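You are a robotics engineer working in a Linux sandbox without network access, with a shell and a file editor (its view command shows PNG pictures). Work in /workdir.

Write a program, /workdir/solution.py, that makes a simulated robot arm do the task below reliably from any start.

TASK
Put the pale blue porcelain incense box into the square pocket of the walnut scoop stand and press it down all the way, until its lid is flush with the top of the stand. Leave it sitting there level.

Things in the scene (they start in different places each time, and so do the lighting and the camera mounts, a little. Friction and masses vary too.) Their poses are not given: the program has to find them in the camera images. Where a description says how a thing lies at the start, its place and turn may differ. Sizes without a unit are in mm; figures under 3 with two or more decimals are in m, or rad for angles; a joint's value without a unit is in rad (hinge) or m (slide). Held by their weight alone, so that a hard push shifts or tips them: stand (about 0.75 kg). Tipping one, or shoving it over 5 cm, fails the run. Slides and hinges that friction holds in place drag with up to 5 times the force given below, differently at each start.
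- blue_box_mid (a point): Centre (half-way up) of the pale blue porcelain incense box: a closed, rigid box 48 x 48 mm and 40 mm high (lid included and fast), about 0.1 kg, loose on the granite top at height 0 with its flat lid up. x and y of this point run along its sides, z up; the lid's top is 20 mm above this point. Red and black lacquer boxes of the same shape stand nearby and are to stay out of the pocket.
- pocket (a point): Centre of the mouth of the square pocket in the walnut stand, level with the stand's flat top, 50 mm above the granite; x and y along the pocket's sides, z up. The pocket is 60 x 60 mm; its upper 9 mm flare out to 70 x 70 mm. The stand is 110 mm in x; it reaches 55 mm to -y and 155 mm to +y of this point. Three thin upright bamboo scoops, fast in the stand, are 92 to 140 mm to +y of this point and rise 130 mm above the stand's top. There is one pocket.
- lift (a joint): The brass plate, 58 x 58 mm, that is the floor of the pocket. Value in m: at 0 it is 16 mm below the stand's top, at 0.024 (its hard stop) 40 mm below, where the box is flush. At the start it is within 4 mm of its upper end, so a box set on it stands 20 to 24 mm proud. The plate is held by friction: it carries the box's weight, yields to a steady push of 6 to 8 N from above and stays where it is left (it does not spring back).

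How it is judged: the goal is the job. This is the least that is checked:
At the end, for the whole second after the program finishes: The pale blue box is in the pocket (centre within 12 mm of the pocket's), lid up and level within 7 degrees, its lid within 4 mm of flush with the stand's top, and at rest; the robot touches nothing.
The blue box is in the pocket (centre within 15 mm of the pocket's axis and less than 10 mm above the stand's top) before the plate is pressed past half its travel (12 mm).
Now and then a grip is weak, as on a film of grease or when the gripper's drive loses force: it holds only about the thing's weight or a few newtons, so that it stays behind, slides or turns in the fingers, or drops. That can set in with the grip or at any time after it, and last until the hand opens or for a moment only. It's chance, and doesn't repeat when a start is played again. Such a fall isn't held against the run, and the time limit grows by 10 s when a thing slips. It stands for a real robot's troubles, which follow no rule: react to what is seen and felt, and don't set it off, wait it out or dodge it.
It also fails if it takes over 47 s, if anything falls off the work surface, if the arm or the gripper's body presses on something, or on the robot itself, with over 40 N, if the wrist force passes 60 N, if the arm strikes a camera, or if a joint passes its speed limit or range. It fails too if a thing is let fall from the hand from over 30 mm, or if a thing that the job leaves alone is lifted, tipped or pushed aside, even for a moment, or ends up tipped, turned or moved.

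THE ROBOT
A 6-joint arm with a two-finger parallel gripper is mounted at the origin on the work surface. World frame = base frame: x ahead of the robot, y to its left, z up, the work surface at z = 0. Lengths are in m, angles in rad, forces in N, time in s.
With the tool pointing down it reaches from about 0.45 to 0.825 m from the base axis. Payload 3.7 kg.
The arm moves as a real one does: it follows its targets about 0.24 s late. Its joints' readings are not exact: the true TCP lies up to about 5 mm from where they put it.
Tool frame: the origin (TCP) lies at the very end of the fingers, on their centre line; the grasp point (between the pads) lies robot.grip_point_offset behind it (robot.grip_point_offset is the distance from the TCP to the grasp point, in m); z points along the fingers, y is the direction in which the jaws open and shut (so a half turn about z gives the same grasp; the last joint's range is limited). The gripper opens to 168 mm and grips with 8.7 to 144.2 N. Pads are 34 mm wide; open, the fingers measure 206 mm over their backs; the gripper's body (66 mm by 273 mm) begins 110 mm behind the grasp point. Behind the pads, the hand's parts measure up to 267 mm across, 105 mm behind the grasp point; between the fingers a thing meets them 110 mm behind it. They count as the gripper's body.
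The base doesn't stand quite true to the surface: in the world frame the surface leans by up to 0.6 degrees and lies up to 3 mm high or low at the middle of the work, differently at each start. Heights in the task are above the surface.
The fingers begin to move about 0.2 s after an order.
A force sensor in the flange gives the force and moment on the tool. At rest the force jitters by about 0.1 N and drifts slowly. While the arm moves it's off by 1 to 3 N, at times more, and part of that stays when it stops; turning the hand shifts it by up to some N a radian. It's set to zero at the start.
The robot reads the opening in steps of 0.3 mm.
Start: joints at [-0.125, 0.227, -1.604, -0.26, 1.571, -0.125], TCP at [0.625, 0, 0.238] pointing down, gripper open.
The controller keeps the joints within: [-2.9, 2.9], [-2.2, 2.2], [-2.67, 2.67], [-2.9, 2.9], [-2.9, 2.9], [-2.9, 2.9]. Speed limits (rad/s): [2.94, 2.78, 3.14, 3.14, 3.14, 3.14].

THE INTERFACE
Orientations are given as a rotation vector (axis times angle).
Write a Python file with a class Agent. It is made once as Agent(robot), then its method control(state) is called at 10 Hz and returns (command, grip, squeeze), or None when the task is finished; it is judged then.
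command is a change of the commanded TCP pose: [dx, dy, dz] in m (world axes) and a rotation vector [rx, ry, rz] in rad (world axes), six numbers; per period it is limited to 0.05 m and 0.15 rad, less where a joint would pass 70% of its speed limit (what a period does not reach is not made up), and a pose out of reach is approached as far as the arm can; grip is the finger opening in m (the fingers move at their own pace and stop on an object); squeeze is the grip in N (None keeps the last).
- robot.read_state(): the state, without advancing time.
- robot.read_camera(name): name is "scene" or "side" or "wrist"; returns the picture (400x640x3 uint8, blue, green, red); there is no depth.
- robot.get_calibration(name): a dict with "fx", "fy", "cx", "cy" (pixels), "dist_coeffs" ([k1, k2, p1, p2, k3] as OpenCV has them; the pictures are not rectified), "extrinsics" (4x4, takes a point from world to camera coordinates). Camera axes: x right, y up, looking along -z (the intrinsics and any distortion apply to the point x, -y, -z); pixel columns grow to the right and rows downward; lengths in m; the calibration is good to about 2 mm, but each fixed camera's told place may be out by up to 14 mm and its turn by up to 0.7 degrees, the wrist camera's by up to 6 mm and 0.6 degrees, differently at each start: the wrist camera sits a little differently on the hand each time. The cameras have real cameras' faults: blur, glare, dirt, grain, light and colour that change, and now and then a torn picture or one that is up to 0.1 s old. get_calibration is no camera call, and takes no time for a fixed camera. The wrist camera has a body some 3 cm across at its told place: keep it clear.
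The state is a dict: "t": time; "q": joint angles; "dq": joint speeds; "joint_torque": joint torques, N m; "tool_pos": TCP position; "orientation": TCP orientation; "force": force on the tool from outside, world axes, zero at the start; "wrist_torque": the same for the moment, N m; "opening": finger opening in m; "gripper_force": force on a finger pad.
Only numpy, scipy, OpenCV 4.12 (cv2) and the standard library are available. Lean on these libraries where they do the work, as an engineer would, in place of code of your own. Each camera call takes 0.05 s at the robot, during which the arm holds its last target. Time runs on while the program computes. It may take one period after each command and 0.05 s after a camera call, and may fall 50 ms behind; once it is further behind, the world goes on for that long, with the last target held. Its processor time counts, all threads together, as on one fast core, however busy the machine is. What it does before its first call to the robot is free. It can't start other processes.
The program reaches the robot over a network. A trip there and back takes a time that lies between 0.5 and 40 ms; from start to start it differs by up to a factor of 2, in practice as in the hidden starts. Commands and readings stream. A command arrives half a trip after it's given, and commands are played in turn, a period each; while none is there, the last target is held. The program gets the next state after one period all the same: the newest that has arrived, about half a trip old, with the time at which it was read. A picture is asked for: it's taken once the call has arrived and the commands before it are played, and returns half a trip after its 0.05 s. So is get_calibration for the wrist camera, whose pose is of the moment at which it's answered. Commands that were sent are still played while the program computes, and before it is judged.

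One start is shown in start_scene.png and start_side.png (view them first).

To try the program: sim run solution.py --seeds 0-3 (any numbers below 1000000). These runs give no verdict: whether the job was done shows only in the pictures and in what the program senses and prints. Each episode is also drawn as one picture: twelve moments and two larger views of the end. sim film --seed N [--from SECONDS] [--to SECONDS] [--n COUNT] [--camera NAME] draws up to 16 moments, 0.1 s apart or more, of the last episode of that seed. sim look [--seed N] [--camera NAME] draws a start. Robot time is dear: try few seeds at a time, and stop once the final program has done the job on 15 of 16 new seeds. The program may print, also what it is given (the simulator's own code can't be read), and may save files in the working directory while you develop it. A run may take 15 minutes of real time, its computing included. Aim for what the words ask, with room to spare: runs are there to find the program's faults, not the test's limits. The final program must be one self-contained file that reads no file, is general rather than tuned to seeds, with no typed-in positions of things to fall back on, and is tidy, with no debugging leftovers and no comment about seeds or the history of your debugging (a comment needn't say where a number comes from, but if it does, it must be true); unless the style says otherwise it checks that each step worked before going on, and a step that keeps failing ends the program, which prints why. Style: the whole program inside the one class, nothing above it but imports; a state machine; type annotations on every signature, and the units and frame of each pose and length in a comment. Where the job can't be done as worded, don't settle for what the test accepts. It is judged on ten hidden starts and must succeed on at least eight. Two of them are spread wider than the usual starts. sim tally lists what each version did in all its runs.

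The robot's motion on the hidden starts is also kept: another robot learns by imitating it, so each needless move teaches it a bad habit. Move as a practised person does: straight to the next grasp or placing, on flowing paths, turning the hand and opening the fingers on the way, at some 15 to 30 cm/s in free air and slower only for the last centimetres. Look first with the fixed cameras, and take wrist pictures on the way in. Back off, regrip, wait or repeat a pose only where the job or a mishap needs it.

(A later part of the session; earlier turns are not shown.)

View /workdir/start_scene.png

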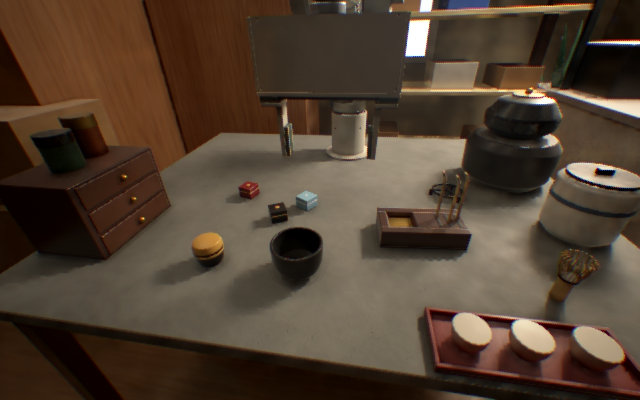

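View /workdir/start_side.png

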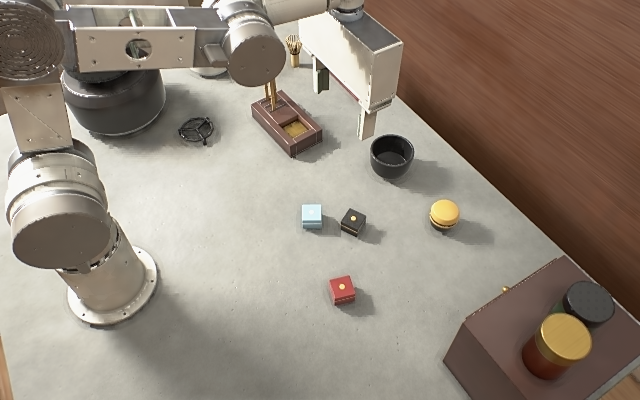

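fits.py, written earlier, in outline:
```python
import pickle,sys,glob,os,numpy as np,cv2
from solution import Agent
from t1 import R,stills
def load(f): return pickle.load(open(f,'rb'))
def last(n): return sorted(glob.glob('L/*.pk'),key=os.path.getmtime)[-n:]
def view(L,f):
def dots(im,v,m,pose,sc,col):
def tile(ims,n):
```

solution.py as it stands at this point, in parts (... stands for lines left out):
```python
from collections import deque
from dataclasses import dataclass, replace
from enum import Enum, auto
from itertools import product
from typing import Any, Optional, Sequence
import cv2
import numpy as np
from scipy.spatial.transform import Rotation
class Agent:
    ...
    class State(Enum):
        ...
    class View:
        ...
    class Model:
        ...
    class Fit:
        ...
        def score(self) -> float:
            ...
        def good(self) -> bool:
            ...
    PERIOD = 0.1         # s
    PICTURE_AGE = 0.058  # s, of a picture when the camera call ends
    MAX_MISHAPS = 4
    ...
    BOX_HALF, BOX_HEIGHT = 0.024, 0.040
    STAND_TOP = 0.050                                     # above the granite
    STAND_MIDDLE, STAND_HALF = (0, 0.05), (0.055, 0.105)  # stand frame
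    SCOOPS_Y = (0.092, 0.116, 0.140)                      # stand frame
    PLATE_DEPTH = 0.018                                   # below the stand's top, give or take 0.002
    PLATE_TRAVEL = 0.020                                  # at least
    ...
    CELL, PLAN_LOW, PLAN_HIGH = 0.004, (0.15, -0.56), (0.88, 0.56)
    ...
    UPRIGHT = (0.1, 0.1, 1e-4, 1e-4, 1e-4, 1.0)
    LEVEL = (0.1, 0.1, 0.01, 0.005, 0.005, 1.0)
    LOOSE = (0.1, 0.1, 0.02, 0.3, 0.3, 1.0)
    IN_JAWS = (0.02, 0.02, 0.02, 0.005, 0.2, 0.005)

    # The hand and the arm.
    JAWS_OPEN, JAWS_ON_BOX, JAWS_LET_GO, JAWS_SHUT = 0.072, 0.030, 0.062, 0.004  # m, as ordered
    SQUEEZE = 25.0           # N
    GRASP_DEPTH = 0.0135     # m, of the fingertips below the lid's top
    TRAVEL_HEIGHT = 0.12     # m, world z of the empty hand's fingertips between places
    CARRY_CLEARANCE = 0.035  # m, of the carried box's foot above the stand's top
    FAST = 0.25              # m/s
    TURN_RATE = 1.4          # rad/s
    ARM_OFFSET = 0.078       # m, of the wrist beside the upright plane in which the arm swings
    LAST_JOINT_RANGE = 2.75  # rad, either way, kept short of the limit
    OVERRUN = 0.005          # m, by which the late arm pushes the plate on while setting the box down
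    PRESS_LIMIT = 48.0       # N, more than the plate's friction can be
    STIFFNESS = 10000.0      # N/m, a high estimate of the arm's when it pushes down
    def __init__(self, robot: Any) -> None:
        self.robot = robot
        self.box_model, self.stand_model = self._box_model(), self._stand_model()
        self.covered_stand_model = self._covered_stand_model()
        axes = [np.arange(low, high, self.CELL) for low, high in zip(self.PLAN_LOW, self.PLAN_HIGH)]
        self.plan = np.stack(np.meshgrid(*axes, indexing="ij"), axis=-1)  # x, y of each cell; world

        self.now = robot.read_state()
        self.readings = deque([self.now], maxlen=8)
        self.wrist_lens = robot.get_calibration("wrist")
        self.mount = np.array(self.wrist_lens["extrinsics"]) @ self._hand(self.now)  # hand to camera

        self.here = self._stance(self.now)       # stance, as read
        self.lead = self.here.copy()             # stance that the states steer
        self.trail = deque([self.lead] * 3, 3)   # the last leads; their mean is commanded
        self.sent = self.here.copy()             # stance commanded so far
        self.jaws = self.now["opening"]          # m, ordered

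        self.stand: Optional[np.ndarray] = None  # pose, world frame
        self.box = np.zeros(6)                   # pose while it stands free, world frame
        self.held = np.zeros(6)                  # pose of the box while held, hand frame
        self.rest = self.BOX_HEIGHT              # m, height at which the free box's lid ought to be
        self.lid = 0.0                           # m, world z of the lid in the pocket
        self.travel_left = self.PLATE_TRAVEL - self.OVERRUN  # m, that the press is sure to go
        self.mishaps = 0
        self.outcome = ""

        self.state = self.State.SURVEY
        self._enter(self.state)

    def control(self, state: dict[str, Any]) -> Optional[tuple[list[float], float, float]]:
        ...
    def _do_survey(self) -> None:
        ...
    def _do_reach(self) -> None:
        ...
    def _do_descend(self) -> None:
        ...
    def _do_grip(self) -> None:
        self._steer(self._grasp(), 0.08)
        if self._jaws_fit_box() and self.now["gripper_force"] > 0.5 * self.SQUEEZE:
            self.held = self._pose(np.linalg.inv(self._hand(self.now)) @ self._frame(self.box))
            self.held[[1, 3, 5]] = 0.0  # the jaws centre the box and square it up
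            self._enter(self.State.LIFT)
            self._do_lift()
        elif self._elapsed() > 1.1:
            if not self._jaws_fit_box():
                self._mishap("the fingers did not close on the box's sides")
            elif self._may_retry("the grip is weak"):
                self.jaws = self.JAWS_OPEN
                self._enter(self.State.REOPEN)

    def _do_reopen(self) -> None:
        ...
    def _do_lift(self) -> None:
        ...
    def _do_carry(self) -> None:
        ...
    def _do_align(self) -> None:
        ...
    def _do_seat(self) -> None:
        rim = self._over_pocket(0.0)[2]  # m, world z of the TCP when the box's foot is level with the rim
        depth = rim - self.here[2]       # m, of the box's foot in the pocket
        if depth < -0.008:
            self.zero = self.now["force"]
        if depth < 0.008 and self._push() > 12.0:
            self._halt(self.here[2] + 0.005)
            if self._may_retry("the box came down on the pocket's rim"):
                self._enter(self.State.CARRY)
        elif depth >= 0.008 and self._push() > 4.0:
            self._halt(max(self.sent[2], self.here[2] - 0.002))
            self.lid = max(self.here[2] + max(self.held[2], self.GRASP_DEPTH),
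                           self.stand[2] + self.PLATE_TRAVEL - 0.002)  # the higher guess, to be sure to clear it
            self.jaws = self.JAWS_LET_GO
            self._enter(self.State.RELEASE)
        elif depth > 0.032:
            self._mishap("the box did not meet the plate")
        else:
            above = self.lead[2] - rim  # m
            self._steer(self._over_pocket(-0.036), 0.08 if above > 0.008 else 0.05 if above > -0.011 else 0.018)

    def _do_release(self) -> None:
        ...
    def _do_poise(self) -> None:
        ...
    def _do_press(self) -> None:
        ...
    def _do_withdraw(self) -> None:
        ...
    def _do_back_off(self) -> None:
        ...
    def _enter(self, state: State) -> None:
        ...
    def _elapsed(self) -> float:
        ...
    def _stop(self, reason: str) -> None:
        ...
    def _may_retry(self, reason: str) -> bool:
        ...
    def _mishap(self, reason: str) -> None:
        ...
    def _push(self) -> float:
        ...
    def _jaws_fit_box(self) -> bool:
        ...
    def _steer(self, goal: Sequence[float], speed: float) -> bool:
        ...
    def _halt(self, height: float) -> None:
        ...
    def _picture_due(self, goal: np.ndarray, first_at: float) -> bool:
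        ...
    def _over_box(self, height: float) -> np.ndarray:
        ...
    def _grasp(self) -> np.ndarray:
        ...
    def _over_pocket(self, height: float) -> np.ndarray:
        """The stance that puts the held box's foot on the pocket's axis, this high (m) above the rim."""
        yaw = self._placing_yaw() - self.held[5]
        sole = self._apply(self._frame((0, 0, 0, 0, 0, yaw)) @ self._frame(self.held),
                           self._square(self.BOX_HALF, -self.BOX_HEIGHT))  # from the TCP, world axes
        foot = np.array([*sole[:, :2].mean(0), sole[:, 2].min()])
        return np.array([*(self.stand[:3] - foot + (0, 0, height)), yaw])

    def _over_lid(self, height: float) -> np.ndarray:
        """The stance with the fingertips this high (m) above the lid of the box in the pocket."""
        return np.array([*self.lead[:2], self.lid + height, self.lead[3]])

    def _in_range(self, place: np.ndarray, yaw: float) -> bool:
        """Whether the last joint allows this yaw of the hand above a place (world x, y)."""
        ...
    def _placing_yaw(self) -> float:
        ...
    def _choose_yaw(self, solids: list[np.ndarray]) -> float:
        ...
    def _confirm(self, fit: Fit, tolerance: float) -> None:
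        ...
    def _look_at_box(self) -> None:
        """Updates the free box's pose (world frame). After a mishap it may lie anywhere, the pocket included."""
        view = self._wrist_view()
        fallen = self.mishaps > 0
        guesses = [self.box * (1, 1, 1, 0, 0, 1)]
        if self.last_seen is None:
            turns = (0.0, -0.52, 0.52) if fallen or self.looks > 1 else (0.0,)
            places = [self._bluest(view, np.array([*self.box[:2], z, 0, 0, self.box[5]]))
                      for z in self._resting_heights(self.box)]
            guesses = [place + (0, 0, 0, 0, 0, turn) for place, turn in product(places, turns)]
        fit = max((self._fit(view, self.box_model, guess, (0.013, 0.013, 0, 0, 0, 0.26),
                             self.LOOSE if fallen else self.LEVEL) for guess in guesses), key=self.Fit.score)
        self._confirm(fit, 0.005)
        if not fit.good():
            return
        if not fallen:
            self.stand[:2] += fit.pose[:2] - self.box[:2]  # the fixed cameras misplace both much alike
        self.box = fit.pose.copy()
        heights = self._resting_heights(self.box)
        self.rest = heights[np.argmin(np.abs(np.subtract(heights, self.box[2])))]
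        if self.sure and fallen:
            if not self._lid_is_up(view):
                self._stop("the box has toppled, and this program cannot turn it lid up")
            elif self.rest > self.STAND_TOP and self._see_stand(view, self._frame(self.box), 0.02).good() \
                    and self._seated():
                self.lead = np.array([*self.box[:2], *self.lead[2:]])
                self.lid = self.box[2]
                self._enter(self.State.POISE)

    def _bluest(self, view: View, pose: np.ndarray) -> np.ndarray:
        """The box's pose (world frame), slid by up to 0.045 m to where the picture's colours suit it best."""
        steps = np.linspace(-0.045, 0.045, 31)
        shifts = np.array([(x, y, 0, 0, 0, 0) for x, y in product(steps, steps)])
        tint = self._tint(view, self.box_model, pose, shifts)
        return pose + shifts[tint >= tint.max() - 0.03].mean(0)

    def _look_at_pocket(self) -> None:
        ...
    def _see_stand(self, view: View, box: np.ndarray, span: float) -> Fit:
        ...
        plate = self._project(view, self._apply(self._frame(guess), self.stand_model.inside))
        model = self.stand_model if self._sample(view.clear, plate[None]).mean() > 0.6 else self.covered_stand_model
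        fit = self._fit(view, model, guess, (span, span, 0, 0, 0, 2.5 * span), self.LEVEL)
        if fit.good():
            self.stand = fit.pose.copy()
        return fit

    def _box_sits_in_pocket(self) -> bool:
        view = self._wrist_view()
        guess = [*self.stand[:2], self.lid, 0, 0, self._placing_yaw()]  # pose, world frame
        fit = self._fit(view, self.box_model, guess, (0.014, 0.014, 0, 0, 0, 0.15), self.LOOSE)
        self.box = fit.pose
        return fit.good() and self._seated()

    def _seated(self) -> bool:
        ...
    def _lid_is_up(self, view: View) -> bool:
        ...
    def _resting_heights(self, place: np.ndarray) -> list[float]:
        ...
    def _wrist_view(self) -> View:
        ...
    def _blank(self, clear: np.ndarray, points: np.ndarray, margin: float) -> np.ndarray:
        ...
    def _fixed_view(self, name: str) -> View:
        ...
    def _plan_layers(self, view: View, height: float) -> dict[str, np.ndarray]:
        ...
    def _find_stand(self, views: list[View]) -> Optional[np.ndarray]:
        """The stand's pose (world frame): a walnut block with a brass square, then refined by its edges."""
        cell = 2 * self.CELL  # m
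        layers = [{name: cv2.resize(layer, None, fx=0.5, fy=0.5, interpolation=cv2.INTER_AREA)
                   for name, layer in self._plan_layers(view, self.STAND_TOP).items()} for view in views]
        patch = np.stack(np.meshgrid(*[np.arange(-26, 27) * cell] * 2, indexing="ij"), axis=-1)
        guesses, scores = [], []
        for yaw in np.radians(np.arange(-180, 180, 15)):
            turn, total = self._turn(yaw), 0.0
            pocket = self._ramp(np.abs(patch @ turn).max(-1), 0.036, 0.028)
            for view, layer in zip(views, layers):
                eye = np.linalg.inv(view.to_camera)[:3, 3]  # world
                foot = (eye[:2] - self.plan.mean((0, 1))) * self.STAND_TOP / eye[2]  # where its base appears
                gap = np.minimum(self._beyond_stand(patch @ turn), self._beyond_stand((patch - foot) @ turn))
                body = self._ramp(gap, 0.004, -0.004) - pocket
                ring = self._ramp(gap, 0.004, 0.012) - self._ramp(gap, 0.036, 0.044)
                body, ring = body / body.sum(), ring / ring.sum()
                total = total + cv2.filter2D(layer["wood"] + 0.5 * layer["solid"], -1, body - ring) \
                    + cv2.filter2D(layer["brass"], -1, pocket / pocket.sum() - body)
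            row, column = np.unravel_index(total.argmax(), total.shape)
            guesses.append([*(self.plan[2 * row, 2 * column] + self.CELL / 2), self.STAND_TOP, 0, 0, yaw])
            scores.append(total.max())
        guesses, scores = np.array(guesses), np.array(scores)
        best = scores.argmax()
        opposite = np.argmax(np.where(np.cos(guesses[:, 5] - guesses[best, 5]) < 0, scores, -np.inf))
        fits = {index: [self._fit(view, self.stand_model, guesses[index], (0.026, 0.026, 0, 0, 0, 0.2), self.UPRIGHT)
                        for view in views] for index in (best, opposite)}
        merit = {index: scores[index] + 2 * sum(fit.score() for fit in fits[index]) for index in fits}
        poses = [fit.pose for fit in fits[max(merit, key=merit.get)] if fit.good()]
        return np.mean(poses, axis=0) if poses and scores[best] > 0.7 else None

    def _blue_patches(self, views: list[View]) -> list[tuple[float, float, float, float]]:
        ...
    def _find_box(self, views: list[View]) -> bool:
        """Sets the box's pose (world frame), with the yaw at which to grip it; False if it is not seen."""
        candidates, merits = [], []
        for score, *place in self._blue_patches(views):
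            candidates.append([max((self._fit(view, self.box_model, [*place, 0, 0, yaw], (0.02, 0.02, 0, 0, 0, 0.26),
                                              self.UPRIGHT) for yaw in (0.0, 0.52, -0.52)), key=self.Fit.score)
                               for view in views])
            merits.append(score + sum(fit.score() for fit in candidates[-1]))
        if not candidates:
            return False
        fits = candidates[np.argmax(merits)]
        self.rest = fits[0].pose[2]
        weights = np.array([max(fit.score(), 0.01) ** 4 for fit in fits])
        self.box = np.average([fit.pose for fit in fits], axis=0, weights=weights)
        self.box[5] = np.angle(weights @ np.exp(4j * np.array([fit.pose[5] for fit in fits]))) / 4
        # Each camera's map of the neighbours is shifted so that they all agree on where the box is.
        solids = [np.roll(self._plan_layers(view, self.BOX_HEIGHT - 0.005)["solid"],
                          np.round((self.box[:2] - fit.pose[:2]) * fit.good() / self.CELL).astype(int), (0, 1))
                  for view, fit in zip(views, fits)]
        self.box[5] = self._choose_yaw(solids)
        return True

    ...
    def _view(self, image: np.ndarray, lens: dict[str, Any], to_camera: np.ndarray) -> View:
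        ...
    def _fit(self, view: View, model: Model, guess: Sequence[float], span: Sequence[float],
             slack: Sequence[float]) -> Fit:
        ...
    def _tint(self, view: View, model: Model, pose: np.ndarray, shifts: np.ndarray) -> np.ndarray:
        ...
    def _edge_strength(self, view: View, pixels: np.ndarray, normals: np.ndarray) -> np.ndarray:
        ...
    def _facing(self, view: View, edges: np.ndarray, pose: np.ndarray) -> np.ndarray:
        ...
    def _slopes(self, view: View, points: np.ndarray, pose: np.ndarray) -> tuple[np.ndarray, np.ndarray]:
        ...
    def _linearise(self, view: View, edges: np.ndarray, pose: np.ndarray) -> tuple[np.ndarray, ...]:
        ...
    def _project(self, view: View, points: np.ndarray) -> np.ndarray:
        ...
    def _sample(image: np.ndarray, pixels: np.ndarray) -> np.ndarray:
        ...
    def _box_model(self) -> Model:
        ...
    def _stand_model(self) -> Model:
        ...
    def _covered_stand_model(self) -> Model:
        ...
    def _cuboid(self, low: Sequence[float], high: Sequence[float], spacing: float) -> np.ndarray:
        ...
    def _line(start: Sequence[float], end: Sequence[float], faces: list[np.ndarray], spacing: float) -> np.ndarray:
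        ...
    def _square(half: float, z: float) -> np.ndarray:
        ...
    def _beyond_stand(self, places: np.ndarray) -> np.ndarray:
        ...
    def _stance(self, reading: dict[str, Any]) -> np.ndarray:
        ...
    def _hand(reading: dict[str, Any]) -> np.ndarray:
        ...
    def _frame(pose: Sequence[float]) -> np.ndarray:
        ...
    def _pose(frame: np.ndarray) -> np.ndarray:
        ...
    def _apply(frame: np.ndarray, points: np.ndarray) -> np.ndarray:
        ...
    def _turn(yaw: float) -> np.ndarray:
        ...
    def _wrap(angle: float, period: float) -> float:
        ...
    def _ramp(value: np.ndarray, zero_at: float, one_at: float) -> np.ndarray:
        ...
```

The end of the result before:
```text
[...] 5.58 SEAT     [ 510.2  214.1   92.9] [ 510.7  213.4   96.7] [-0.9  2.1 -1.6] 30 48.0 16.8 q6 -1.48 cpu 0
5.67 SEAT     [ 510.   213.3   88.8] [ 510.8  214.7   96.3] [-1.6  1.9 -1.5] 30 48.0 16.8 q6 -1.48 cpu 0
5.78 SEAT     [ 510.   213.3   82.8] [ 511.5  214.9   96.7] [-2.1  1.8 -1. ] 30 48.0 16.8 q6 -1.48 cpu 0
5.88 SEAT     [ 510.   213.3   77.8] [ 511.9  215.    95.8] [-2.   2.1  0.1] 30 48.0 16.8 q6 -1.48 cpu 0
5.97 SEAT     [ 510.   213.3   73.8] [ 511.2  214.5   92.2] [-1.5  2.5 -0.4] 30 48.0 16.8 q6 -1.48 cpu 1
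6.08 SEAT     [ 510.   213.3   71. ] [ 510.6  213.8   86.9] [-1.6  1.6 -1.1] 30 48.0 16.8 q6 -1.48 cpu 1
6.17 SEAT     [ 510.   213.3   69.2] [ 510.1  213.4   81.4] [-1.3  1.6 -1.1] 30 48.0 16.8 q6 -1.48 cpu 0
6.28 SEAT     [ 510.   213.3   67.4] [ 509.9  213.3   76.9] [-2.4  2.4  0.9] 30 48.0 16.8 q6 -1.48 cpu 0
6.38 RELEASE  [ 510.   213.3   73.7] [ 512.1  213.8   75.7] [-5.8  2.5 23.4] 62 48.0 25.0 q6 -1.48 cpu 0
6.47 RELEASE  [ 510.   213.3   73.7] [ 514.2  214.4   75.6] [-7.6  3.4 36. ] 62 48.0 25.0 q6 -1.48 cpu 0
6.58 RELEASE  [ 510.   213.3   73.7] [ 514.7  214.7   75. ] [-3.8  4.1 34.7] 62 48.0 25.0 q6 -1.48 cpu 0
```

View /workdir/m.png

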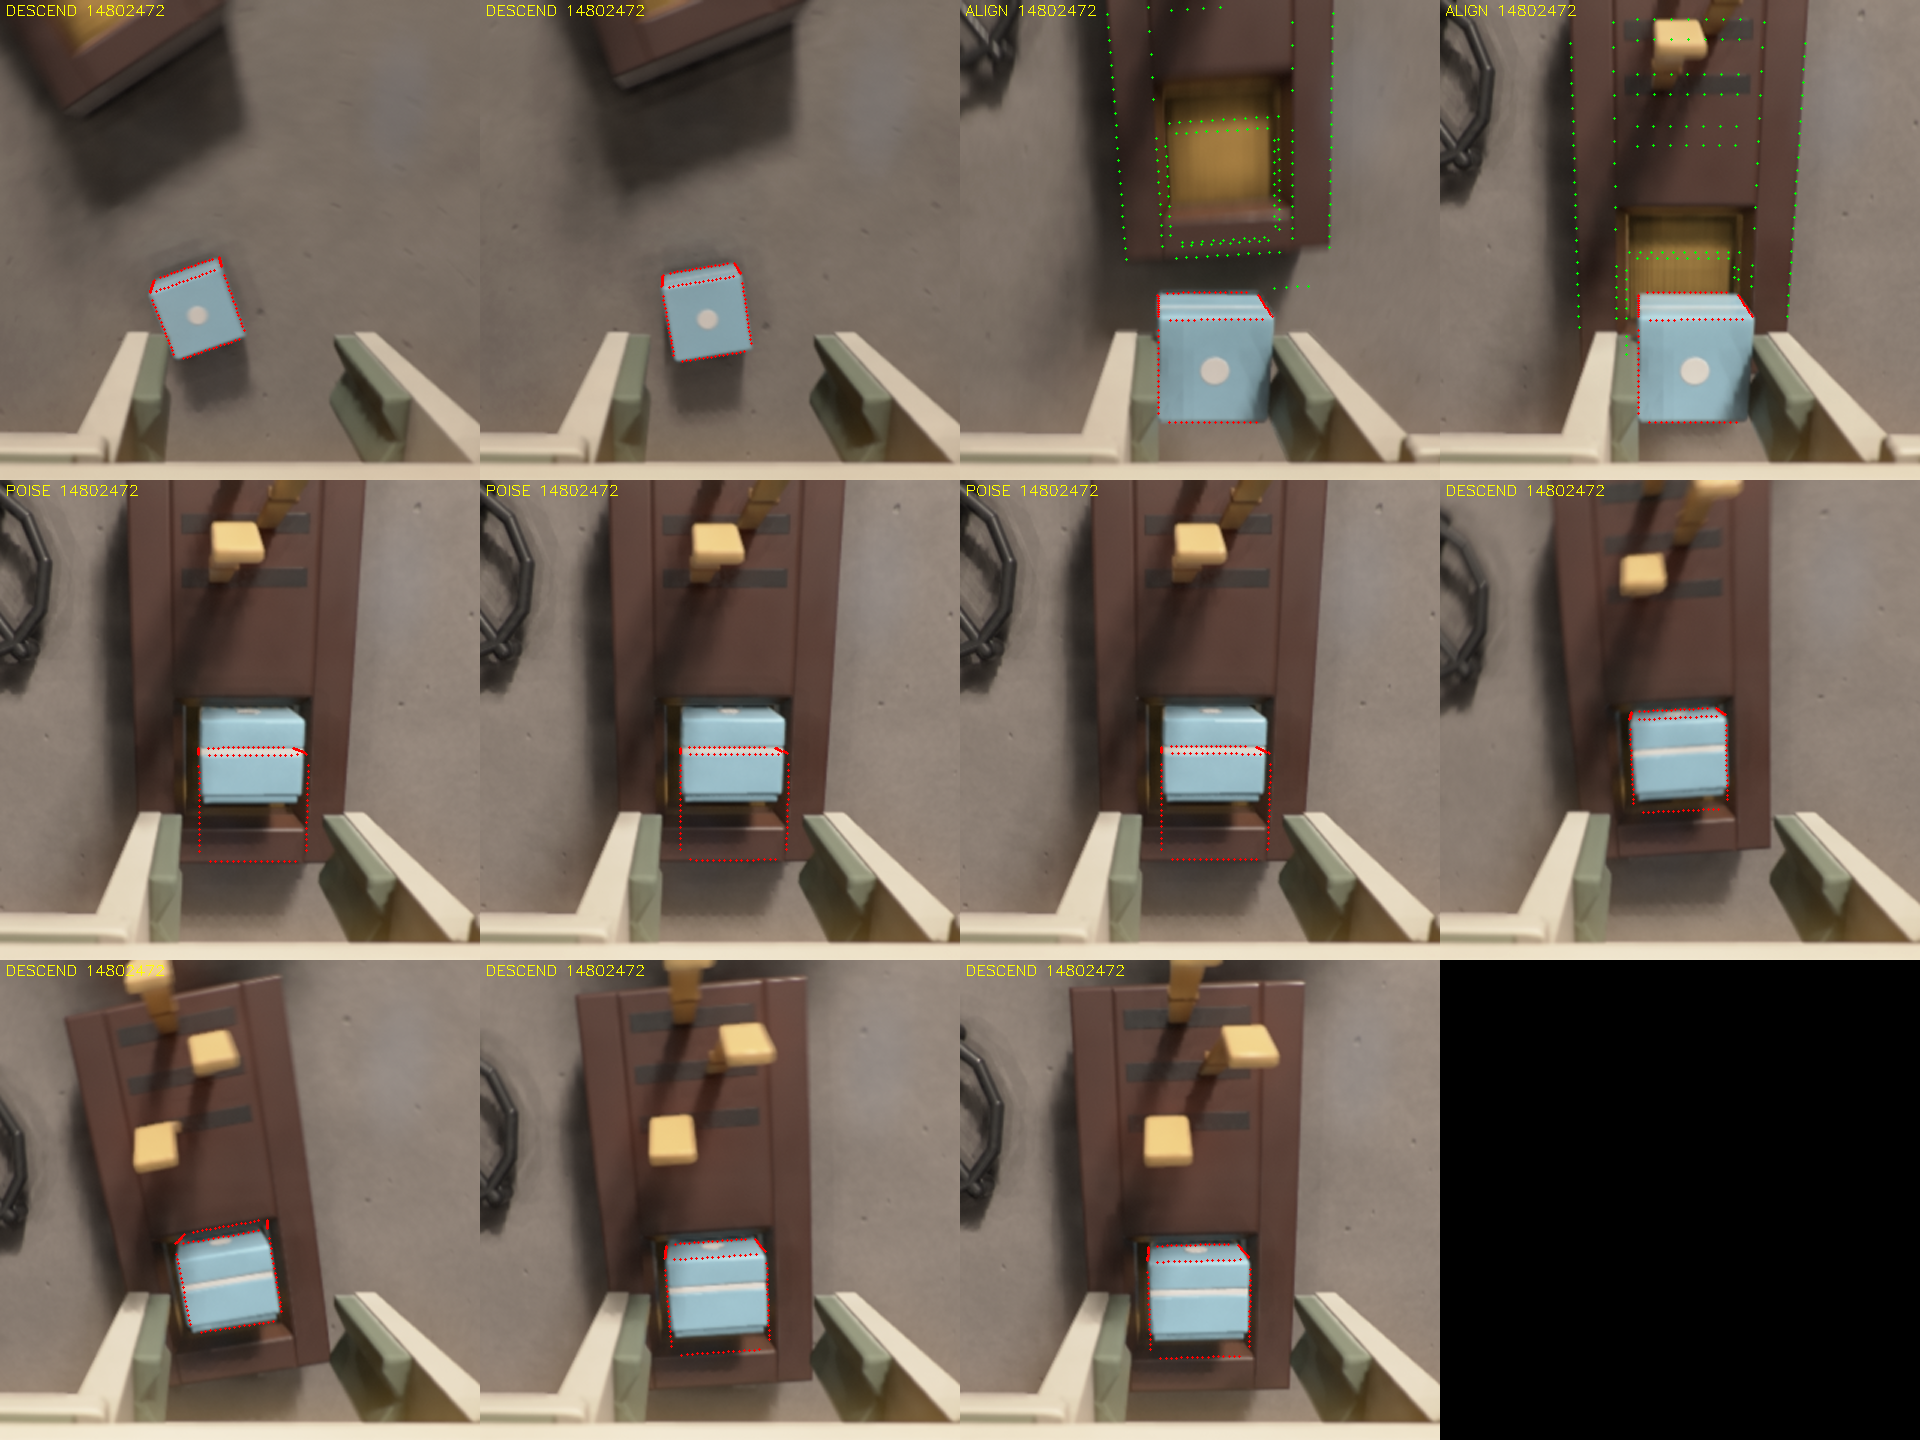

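```bash
cd /workdir; python3 - <<'E'
s=open('solution.py').read()
def rep(a,b):
    global s
    assert s.count(a)==1,(s.count(a),a)
    s=s.replace(a,b)
def between(a,b,new):
    global s
    i=s.index(a); j=s.index(b,i); s=s[:i]+new+s[j:]
rep("GRASP_DEPTH = 0.0135 ","GRASP_DEPTH = 0.012  ")
rep("max(self.held[2], self.GRASP_DEPTH),","max(self.held[2], self.GRASP_DEPTH + 0.002),")
rep("        self.lid = 0.0      ","        self.height_error = 0.0                  # m, by which the wrist camera sees the held box too high\n        self.lid = 0.0      ")
rep("""            self._enter(self.State.LIFT)
""","""            self._see_held(self._wrist_view())
            # The box still stands where it stood, which ties its height in the hand to that of the stand.
            self.height_error = self.here[2] + self._foot(0.0)[2] - (self.rest - self.BOX_HEIGHT)
            self._enter(self.State.LIFT)
""")
between("        yaw = self._placing_yaw() - self.held[5]","    def _over_lid",'''        yaw = self._placing_yaw() - self.held[5]
        place = np.array([*self.stand[:2], self.STAND_TOP + self.height_error + height])  # world
        return np.array([*(place - self._foot(yaw)), yaw])

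    def _foot(self, yaw: float) -> np.ndarray:
        """The middle of the held box's bottom, at its lowest edge's height; m from the TCP, world axes."""
        sole = self._apply(self._frame((0, 0, 0, 0, 0, yaw)) @ self._frame(self.held),
                           self._square(self.BOX_HALF, -self.BOX_HEIGHT))
        return np.array([*sole[:, :2].mean(0), sole[:, 2].min()])

''')
rep("self._bluest(view, np.array([*self.box[:2], z, 0, 0, self.box[5]]))","self._best_tint(view, self.box_model, np.array([*self.box[:2], z, 0, 0, self.box[5]]))")
between("    def _bluest","    def _box_sits_in_pocket",'''    def _best_tint(self, view: View, model: Model, pose: np.ndarray) -> np.ndarray:
        """The pose (world frame), slid by up to 0.054 m to where the picture's colours suit the model best."""
        steps = np.linspace(-0.054, 0.054, 37)
        shifts = np.array([(x, y, 0, 0, 0, 0) for x, y in product(steps, steps)])
        tint = self._tint(view, model, pose, shifts)
        return pose + shifts[tint >= tint.max() - 0.02].mean(0)

    def _look_at_pocket(self) -> None:
        """Updates the held box (hand frame) and the stand (world frame) from one picture.

        The error in the camera's mount shifts both alike, and so drops out of the placing.
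        """
        view = self._wrist_view()
        if self._see_held(view):
            self._confirm(self._see_stand(view, view.hand @ self._frame(self.held)), 0.005)

    def _see_held(self, view: View) -> bool:
        """Updates the held box's pose (hand frame); False if the picture does not show it."""
        in_hand, guess = replace(view, to_camera=self.mount), self.held * (1, 1, 1, 0, 1, 0)
        fit = self._fit(in_hand, self.box_model, guess, (0.008, 0.008, 0, 0, 0, 0), self.IN_JAWS)
        if fit.edges < 0.72:  # it may have slid or turned between the pads
            moved = max((self._fit(in_hand, self.box_model, guess + (0, 0, 0, 0, pitch, 0),
                                   (0.012, 0.006, 0.012, 0, 0, 0), self.IN_JAWS) for pitch in (-0.25, 0.0, 0.25)),
                        key=self.Fit.score)
            fit = moved if moved.score() > fit.score() + 0.06 else fit
        if not fit.good() or fit.edges < 0.55:
            return False
        self.held = fit.pose
        return True

    def _see_stand(self, view: View, box: np.ndarray) -> Fit:
        """Updates the stand's pose (world frame); the box, given by its frame in the world, may hide part."""
        hiding = self._apply(np.linalg.inv(view.hand) @ box, self.box_model.edges[:, :3])
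        view = replace(view, clear=self._blank(view.clear.copy(), hiding, 0.003))
        guess = self.stand * (1, 1, 1, 0, 0, 1)
        fits = [self._fit(view, self.covered_stand_model, guess, (0.028, 0.028, 0, 0, 0, 0.05), self.LEVEL)]
        by_plate = self._fit(view, self.stand_model, self._best_tint(view, self.stand_model, guess),
                             (0.012, 0.012, 0, 0, 0, 0.08), self.LEVEL)
        plate = self._project(view, self._apply(self._frame(by_plate.pose), self.stand_model.inside))
        if self._sample(view.clear, plate[None]).mean() > 0.5:
            fits.append(by_plate)
        fit = max(fits, key=self.Fit.score)
        if fit.good():
            self.stand = fit.pose.copy()
        return fit

''')
rep("""self._see_stand(view, self._frame(self.box), 0.02).good() \\
                    and self._seated():""","self._see_stand(view, self._frame(self.box)).good() and self._seated():")
rep("        return fit.good() and self._seated()\n","        return fit.good() and self._seated() and self._lid_is_up(view)\n")
open('solution.py','w').write(s)
E
awk 'length>120' solution.py
cat > t6.py <<'E'
from fits import *
import time,t1
np.set_printoptions(precision=4,suppress=True,linewidth=200)
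rng=np.random.default_rng(0);bad=n=0;T=[];lid=[]
for fn in last(99):
    L=load(fn);seen=set()
    for f in L['fits']:
        if f[9]=='POISE' or (f[9]=='DESCEND' and f[4]=='box' and f[7]>.78): a.box=f[6]; lid.append((fn[2:],f[9],bool(a._lid_is_up(view(L,f)))))
    S=[f for f in L['fits'] if f[4]=='stand' and f[9]=='ALIGN'][:3]
    if '14378599' in fn: S=S[:2]
    for i,f in enumerate(S):
        H=max([h for h in L['fits'] if h[0]==f[0] and h[4]=='held'],key=lambda h:h[7])
        v=view(L,H);truth=f[6].copy()
        if '14802472' in fn: truth[:2]+=(-.004,.023)
        truth[2]=.05;res=[]
        for k in range(8):
            r=.04 if i==0 else .022
            a.stand=truth+np.r_[rng.uniform(-r,r,2),0,0,0,rng.uniform(-.04,.04)]
            t=time.process_time();x=a._see_stand(v,v.hand@a._frame(H[6]));T.append(time.process_time()-t)
            e=np.linalg.norm(x.pose[:2]-truth[:2]);n+=1
            if e>.005 or not x.good(): bad+=1;res.append(f'{(x.pose-truth)[:2]*1e3} {x.edges:.2f} {x.tint:.2f}')
        if res: print(fn,i,res)
print(bad,n,np.mean(T),len(lid),[l for l in lid if not l[2]])
L=load('L/14802472.pk');V=[a._view(L['pics'][i][1],L['cal'][c],L['cal'][c]['extrinsics']) for i,c in enumerate(('scene','side'))]
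g=a._find_stand(V);out=[]
for v in V:
    f=a._fit(v,a.stand_model,g,(.026,.026,0,0,0,.1),a.UPRIGHT);print(f);im=cv2.resize(v.image,None,fx=1.5,fy=1.5)
    for q in a._project(v,a._apply(a._frame(f.pose),a._facing(v,a.stand_model.edges,f.pose)[:,:3])): cv2.circle(im,(int(q[0]*1.5+.5),int(q[1]*1.5+.5)),0,(0,255,0))
    out.append(im)
tile(out,2)
E
OMP_NUM_THREADS=1 python3 t6.py
```

View /workdir/m.png

```text
L/14354893.pk 0 ['[-17.0431 -46.4171] 0.00 0.00', '[-66.6778  -2.9384] 0.00 0.00', '[-19.4691  -9.6403] 0.00 0.00', '[ 6.8058 -2.7317] 0.00 0.00', '[  0.5923 -65.3132] 0.00 0.00', '[-53.9476   1.0543] 0.00 0.00', '[-44.023 -34.185] 0.00 0.00', '[-58.0573 -14.35  ] 0.00 0.00']
L/14354893.pk 1 ['[-22.9231 -33.1182] 0.00 0.00', '[ -6.8432 -19.8362] 0.00 0.00', '[-19.7083 -32.8875] 0.00 0.00', '[-18.2545 -26.8844] 0.00 0.00', '[-28.6232 -10.8625] 0.00 0.00', '[-34.257  -24.8527] 0.00 0.00', '[-23.8508 -35.1319] 0.00 0.00', '[-10.8279 -40.0051] 0.00 0.00']
L/14355410.pk 0 ['[-61.2788  -1.3885] 0.00 0.00', '[-48.8504   2.1187] 0.00 0.00', '[-41.1106 -55.9776] 0.00 0.00', '[ -4.2941 -49.5486] 0.00 0.00', '[-35.6359 -52.119 ] 0.00 0.00', '[-21.5734 -44.1043] 0.00 0.00', '[-52.0388   7.369 ] 0.00 0.00', '[-59.5604 -17.6713] 0.00 0.00']
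L/14355410.pk 1 ['[-30.6234  -7.998 ] 0.00 0.00', '[-31.2899 -22.7106] 0.00 0.00', '[ -8.2465 -29.758 ] 0.00 0.00', '[-28.1134 -26.7103] 0.00 0.00', '[-31.7551 -17.6827] 0.00 0.00', '[ -8.9894 -44.943 ] 0.00 0.00', '[-9.1933 -7.4112] 0.00 0.00', '[-11.9998  -6.8274] 0.00 0.00']
L/14378599.pk 0 ['[-56.0989   9.8103] 0.00 0.00', '[ -2.2101 -29.601 ] 0.00 0.00', '[-3.8496  5.8824] 0.00 0.00', '[-24.8852 -32.5798] 0.00 0.00', '[-64.7591  -9.4395] 0.00 0.00', '[-65.7308 -10.4624] 0.00 0.00', '[ -7.3639 -26.9793] 0.00 0.00', '[-62.7134  -0.6946] 0.00 0.00']
L/14378599.pk 1 ['[-34.8504 -31.0669] 0.00 0.00', '[-25.2618 -38.61  ] 0.00 0.00', '[-10.9228 -40.0617] 0.00 0.00', '[-37.3134 -24.2106] 0.00 0.00', '[-14.3727 -25.3391] 0.00 0.00', '[-31.8326 -14.0027] 0.00 0.00', '[ -7.8006 -33.7462] 0.00 0.00', '[-23.8673 -12.6752] 0.00 0.00']
L/14492386.pk 0 ['[-35.4792   4.7967] 0.00 0.00', '[ -2.1835 -34.7693] 0.00 0.00', '[-67.2036 -38.7963] 0.00 0.00', '[-15.7908 -46.0921] 0.00 0.00', '[  7.5041 -57.8546] 0.00 0.00', '[-63.2429 -37.5384] 0.00 0.00', '[-28.892  10.117] 0.00 0.00', '[-40.4914 -32.4131] 0.00 0.00']
L/14492386.pk 1 ['[-11.2225 -27.5289] 0.00 0.00', '[ -6.2236 -36.0985] 0.00 0.00', '[-11.2757 -14.2572] 0.00 0.00', '[-7.8298 -9.2686] 0.00 0.00', '[-12.1291 -39.1255] 0.00 0.00', '[-20.5173 -18.5568] 0.00 0.00', '[-32.5955  -9.9487] 0.00 0.00', '[-24.5532 -41.4583] 0.00 0.00']
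L/14492674.pk 0 ['[-26.1252 -60.8851] 0.00 0.00', '[-22.2884 -67.4873] 0.00 0.00', '[ 10.2613 -20.8104] 0.00 0.00', '[-52.9994 -14.1979] 0.00 0.00', '[-21.785    5.3791] 0.00 0.00', '[-62.2188 -28.0022] 0.00 0.00', '[-53.8219 -36.9547] 0.00 0.00', '[ -9.9295 -60.9786] 0.00 0.00']
L/14492674.pk 1 ['[-11.565  -29.2188] 0.00 0.00', '[-16.2996  -9.7257] 0.00 0.00', '[-46.7632 -46.9056] 0.00 0.00', '[-22.1009 -28.1508] 0.00 0.00', '[-20.3557 -36.0072] 0.00 0.00', '[-29.7444 -27.6713] 0.00 0.00', '[-45.9192 -24.5346] 0.00 0.00', '[-14.442  -28.4908] 0.00 0.00']
L/14492831.pk 0 ['[-53.3645   9.0415] 0.00 0.00', '[-29.4992  -2.9173] 0.00 0.00', '[-15.5903   5.0953] 0.00 0.00', '[ -1.2009 -37.4548] 0.00 0.00', '[11.5221 -5.5048] 0.00 0.00', '[-34.1897   2.2023] 0.00 0.00', '[-11.3265  -4.8676] 0.00 0.00', '[-42.2171  -4.2689] 0.00 0.00']
L/14492831.pk 1 ['[-34.0585 -31.6323] 0.00 0.00', '[-45.045  -32.0943] 0.00 0.00', '[-17.2472 -12.5175] 0.00 0.00', '[-19.0334 -13.8715] 0.00 0.00', '[-12.8732 -31.3393] 0.00 0.00', '[ -7.1447 -13.8382] 0.00 0.00', '[ -9.7911 -29.0495] 0.00 0.00', '[-19.131  -37.0673] 0.00 0.00']
L/14493465.pk 0 ['[-22.3452 -60.4924] 0.00 0.00', '[-62.1007 -29.9066] 0.00 0.00', '[-34.101 -21.096] 0.00 0.00', '[  6.7015 -13.276 ] 0.00 0.00', '[  3.7441 -21.3344] 0.00 0.00', '[-11.0811 -22.4779] 0.00 0.00', '[-25.4272   8.2595] 0.00 0.00', '[-39.9556 -54.3183] 0.00 0.00']
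L/14493465.pk 1 ['[-16.8658 -30.6739] 0.00 0.00', '[-44.3962 -18.0506] 0.00 0.00', '[-41.6128 -12.0302] 0.00 0.00', '[-25.882    6.3482] 0.00 0.00', '[-19.3692 -35.5688] 0.00 0.00', '[-20.3089 -34.0358] 0.00 0.00', '[ -8.4782 -41.2309] 0.00 0.00', '[-48.9434 -20.4118] 0.00 0.00']
L/14493465.pk 2 ['[-15.2731 -25.4992] 0.00 0.00', '[-25.4591 -49.4656] 0.00 0.00', '[-18.463 -21.574] 0.00 0.00', '[-46.7565 -39.1581] 0.00 0.00', '[-32.6558  -6.351 ] 0.00 0.00', '[-43.3117 -24.0417] 0.00 0.00', '[-43.9921 -19.4458] 0.00 0.00', '[-10.3512 -34.9633] 0.00 0.00']
L/14500138.pk 0 ['[ -2.2566 -21.2014] 0.00 0.00', '[-47.508  -62.1873] 0.00 0.00', '[-21.6024 -52.7112] 0.00 0.00', '[-59.4018 -31.8329] 0.00 0.00', '[-49.4151  -8.0995] 0.00 0.00', '[ -9.9394 -61.3753] 0.00 0.00', '[-26.4134 -33.8623] 0.00 0.00', '[-52.4778   7.602 ] 0.00 0.00']
L/14500138.pk 1 ['[-12.5097 -13.826 ] 0.00 0.00', '[-29.4615 -13.7439] 0.00 0.00', '[-13.1745 -16.6658] 0.00 0.00', '[ -9.8291 -13.7965] 0.00 0.00', '[-17.0781 -46.186 ] 0.00 0.00', '[-32.5429 -41.1046] 0.00 0.00', '[-45.8298 -49.7844] 0.00 0.00', '[ -6.4072 -38.3534] 0.00 0.00']
L/14500289.pk 0 ['[-54.1509 -21.0897] 0.00 0.00', '[-10.6789  10.4406] 0.00 0.00', '[10.6668 -1.0362] 0.00 0.00', '[  3.0792 -17.4807] 0.00 0.00', '[-25.7374 -49.88  ] 0.00 0.00', '[-54.3937 -16.2242] 0.00 0.00', '[-14.2478  -7.1611] 0.00 0.00', '[-18.0047 -34.8835] 0.00 0.00']
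L/14500289.pk 1 ['[-19.4647 -24.2389] 0.00 0.00', '[-27.1189 -29.6338] 0.00 0.00', '[-39.9173 -19.4067] 0.00 0.00', '[-41.3988  -7.2392] 0.00 0.00', '[-26.6265   6.6117] 0.00 0.00', '[-29.0584 -30.2359] 0.00 0.00', '[-18.6887 -12.8591] 0.00 0.00', '[-33.7719 -24.6682] 0.00 0.00']
L/14553420.pk 0 ['[  6.9253 -36.9861] 0.00 0.00', '[2.1546 3.5783] 0.00 0.00', '[-52.1421 -17.0973] 0.00 0.00', '[-19.4646 -52.6729] 0.00 0.00', '[-27.5222  -2.7592] 0.00 0.00', '[-61.9894 -23.9164] 0.00 0.00', '[-62.6061  -6.1388] 0.00 0.00', '[-36.1332 -44.4739] 0.00 0.00']
L/14553420.pk 1 ['[-34.1173 -24.6161] 0.00 0.00', '[-34.3646 -21.9535] 0.00 0.00', '[-25.4357 -32.959 ] 0.00 0.00', '[-23.9563 -35.0258] 0.00 0.00', '[-25.987 -23.057] 0.00 0.00', '[-33.1551 -25.1059] 0.00 0.00', '[-31.1669 -12.9074] 0.00 0.00', '[-11.49    -8.5649] 0.00 0.00']
L/14576305.pk 0 ['[-67.0319 -29.3593] 0.00 0.00', '[9.7305 3.8159] 0.00 0.00', '[-19.6904 -26.7872] 0.00 0.00', '[-15.8121 -48.1154] 0.00 0.00', '[-32.824   -6.1155] 0.00 0.00', '[-53.3315 -44.3259] 0.00 0.00', '[-56.5598 -66.901 ] 0.00 0.00', '[ -7.0242 -18.8674] 0.00 0.00']
L/14576305.pk 1 ['[-18.4414 -28.6814] 0.00 0.00', '[-15.8546 -13.4522] 0.00 0.00', '[-43.299  -41.2306] 0.00 0.00', '[-27.4654 -41.4372] 0.00 0.00', '[-11.789  -36.0958] 0.00 0.00', '[-23.8475 -18.2154] 0.00 0.00', '[-37.6417 -17.8489] 0.00 0.00', '[-10.4024 -30.2942] 0.00 0.00']
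L/14590328.pk 0 ['[-43.4794 -46.6902] 0.00 0.00', '[-46.8251   0.982 ] 0.00 0.00', '[-14.1312 -22.5453] 0.00 0.00', '[  3.6333 -54.4009] 0.00 0.00', '[-58.2478 -59.0849] 0.00 0.00', '[-54.7415  -3.4266] 0.00 0.00', '[-38.0314 -30.1437] 0.00 0.00', '[-39.5275 -50.1767] 0.00 0.00']
L/14590328.pk 1 ['[ -9.2177 -31.6443] 0.00 0.00', '[-23.1083 -20.7778] 0.00 0.00', '[-46.2706 -24.3963] 0.00 0.00', '[-14.995  -24.1045] 0.00 0.00', '[-46.3154 -32.9856] 0.00 0.00', '[-29.2048 -10.5991] 0.00 0.00', '[-16.7748 -28.6544] 0.00 0.00', '[-36.0441 -10.8459] 0.00 0.00']
L/14607437.pk 0 ['[-67.5059 -10.3067] 0.00 0.00', '[-15.4479 -13.0068] 0.00 0.00', '[-58.7777 -14.4637] 0.00 0.00', '[-53.3726 -34.3297] 0.00 0.00', '[-58.4828 -33.8434] 0.00 0.00', '[-37.8029 -11.32  ] 0.00 0.00', '[-56.494  -8.088] 0.00 0.00', '[-33.6503 -57.0586] 0.00 0.00']
L/14607437.pk 1 ['[-17.0019 -42.7865] 0.00 0.00', '[-34.352   -9.7348] 0.00 0.00', '[-37.9558  -8.7268] 0.00 0.00', '[-41.8677 -39.3563] 0.00 0.00', '[-26.8486 -29.5675] 0.00 0.00', '[-16.7154 -44.8473] 0.00 0.00', '[-14.5201 -30.1539] 0.00 0.00', '[-23.5268 -15.26  ] 0.00 0.00']
L/14607437.pk 2 ['[-36.0862 -33.4249] 0.00 0.00', '[-29.2115 -13.8115] 0.00 0.00', '[-12.5346 -10.882 ] 0.00 0.00', '[-49.5868 -37.1189] 0.00 0.00', '[ -7.3002 -46.858 ] 0.00 0.00', '[-29.0813 -44.2856] 0.00 0.00', '[-33.2403 -39.2828] 0.00 0.00', '[-31.5236  -7.6605] 0.00 0.00']
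L/14802472.pk 0 ['[  8.0108 -65.5574] 0.00 0.00', '[-65.7747 -14.7244] 0.00 0.00', '[-21.8864  -4.3707] 0.00 0.00', '[-48.3458  -9.9673] 0.00 0.00', '[-56.0632 -61.0044] 0.00 0.00', '[0.833 3.229] 0.00 0.00', '[-55.7236 -49.9474] 0.00 0.00', '[  0.1486 -15.9842] 0.00 0.00']
L/14802472.pk 1 ['[-16.7387 -28.0406] 0.00 0.00', '[-31.136    3.6366] 0.00 0.00', '[-18.3983 -32.4669] 0.00 0.00', '[-41.2517  -9.1015] 0.00 0.00', '[-25.2902 -23.7168] 0.00 0.00', '[-29.4667 -13.4848] 0.00 0.00', '[ -7.9213 -18.4693] 0.00 0.00', '[ -8.5361 -14.7012] 0.00 0.00']
240 240 0.09835496709583327 71 [('14802472.pk', 'POISE', False), ('14802472.pk', 'POISE', False), ('14802472.pk', 'POISE', False), ('14802472.pk', 'DESCEND', False), ('14802472.pk', 'DESCEND', False)]
Agent.Fit(pose=array([ 0.5116,  0.2243,  0.05  , -0.    ,  0.    ,  0.156 ]), edges=0.5189486742019653, tint=0.5599961280822754)
Agent.Fit(pose=array([ 0.4993,  0.1929,  0.05  , -0.    ,  0.    ,  0.1489]), edges=0.31657809019088745, tint=0.5400263071060181)
```

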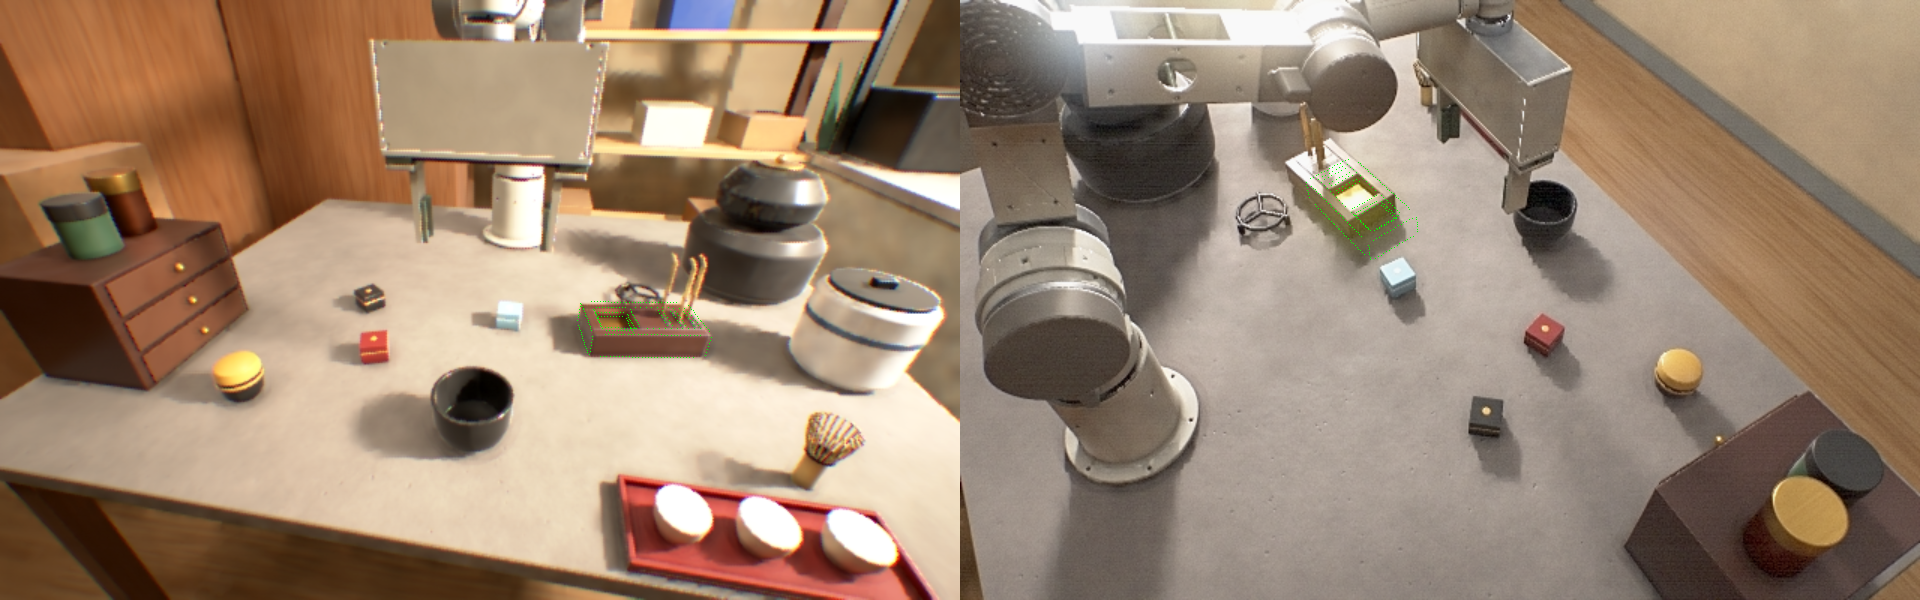

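```bash
cd /workdir; python3 - <<'E'
s=open('solution.py').read()
def rep(a,b):
    global s
    assert s.count(a)==1,(s.count(a),a)
    s=s.replace(a,b)
rep("guesses[index], (0.026, 0.026, 0, 0, 0, 0.2)","guesses[index], (0.042, 0.042, 0, 0, 0, 0.2)")
rep("""        poses = [fit.pose for fit in fits[max(merit, key=merit.get)] if fit.good()]
""","""        chosen = fits[max(merit, key=merit.get)]
        poses = [fit.pose for fit in chosen if fit.good() and fit.edges > 0.7 * max(other.edges for other in chosen)]
""")
rep("[*place, 0, 0, yaw], (0.02, 0.02, 0, 0, 0, 0.26)","[*place, 0, 0, yaw], (0.03, 0.03, 0, 0, 0, 0.26)")
open('solution.py','w').write(s)
E
sed -i "s/v=view(L,H);/v=view(L,H);v.to_camera=f[1];/; s/if res: print(fn,i,res)/if res: print(fn,i,len(res),res[:3])/" t6.py
cat >> t6.py <<'E'
for fn in last(99):
    L=load(fn);d={c:(L['pics'][i][1],L['cal'][c]) for i,c in enumerate(('scene','side'))};d['wrist']=(None,L['cal']['wrist']);d['st']=L['states'][0]
    b=Agent(R(d));t=time.process_time();b.control(d['st']);t=time.process_time()-t
    S=[f for f in L['fits'] if f[4]=='stand'][:2][-1];B=[f for f in L['fits'] if f[4]=='box'][1]
    print(fn,(S[6]-b.stand)[[0,1,5]],(B[6]-b.box)[[0,1,5]],round(t,2))
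E
OMP_NUM_THREADS=1 python3 t6.py
```

```text
L/14492386.pk 0 3 ['[-2.0183 -0.1705] 0.34 0.53', '[-1.6487  0.151 ] 0.32 0.53', '[-0.3102  0.6381] 0.34 0.53']
L/14500138.pk 0 7 ['[1.2978 5.0207] 0.56 0.57', '[1.3094 5.1082] 0.55 0.57', '[1.3074 5.1261] 0.55 0.57']
10 240 0.04945979820416666 71 [('14802472.pk', 'POISE', False), ('14802472.pk', 'POISE', False), ('14802472.pk', 'POISE', False), ('14802472.pk', 'DESCEND', False), ('14802472.pk', 'DESCEND', False)]
Agent.Fit(pose=array([ 0.5127,  0.2243,  0.05  , -0.    ,  0.    ,  0.1631]), edges=0.5143560171127319, tint=0.5564653277397156)
Agent.Fit(pose=array([ 0.5002,  0.1928,  0.05  , -0.    ,  0.    ,  0.1621]), edges=0.32372957468032837, tint=0.5417947769165039)
L/14354893.pk [-0.0055  0.0118 -0.0067] [-0.0082  0.0051 -0.0702] 0.31
L/14355410.pk [ 0.0212  0.0049 -0.0073] [ 0.0193  0.0051 -0.0261] 0.31
L/14378599.pk [ 0.0042 -0.0019  0.0011] [-0.0053 -0.0055 -0.2396] 0.33
L/14492386.pk [-0.0053 -0.0136  0.0015] [-0.0118 -0.0135  0.0486] 0.31
L/14492674.pk [ 0.0006  0.0107 -0.0035] [-0.0081 -0.0026  0.009 ] 0.31
L/14492831.pk [ 0.0098  0.0028 -0.0139] [0.0165 0.015  0.0342] 0.32
L/14493465.pk [ 0.0228 -0.0015 -0.0066] [ 0.0155 -0.0031  0.0123] 0.31
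L/14500138.pk [ 0.0048 -0.0019 -0.0003] [ 0.0034 -0.0057  0.0625] 0.34
L/14500289.pk [ 0.012   0.0012 -0.0065] [ 0.0134 -0.0041 -0.0357] 0.31
L/14553420.pk [-0.0028 -0.005  -0.0218] [ 0.0003 -0.0069  0.0364] 0.3
L/14576305.pk [ 0.0126 -0.0105 -0.0092] [ 0.0141 -0.0111  0.0172] 0.31
L/14590328.pk [-0.0061  0.0107 -0.0063] [ 0.0017  0.0135 -0.0824] 0.31
L/14607437.pk [ 0.0154 -0.0026 -0.0109] [ 0.0127 -0.0073  0.0339] 0.32
L/14802472.pk [ 0.0069  0.0068 -0.014 ] [ 0.0069 -0.0095  0.064 ] 0.34
```

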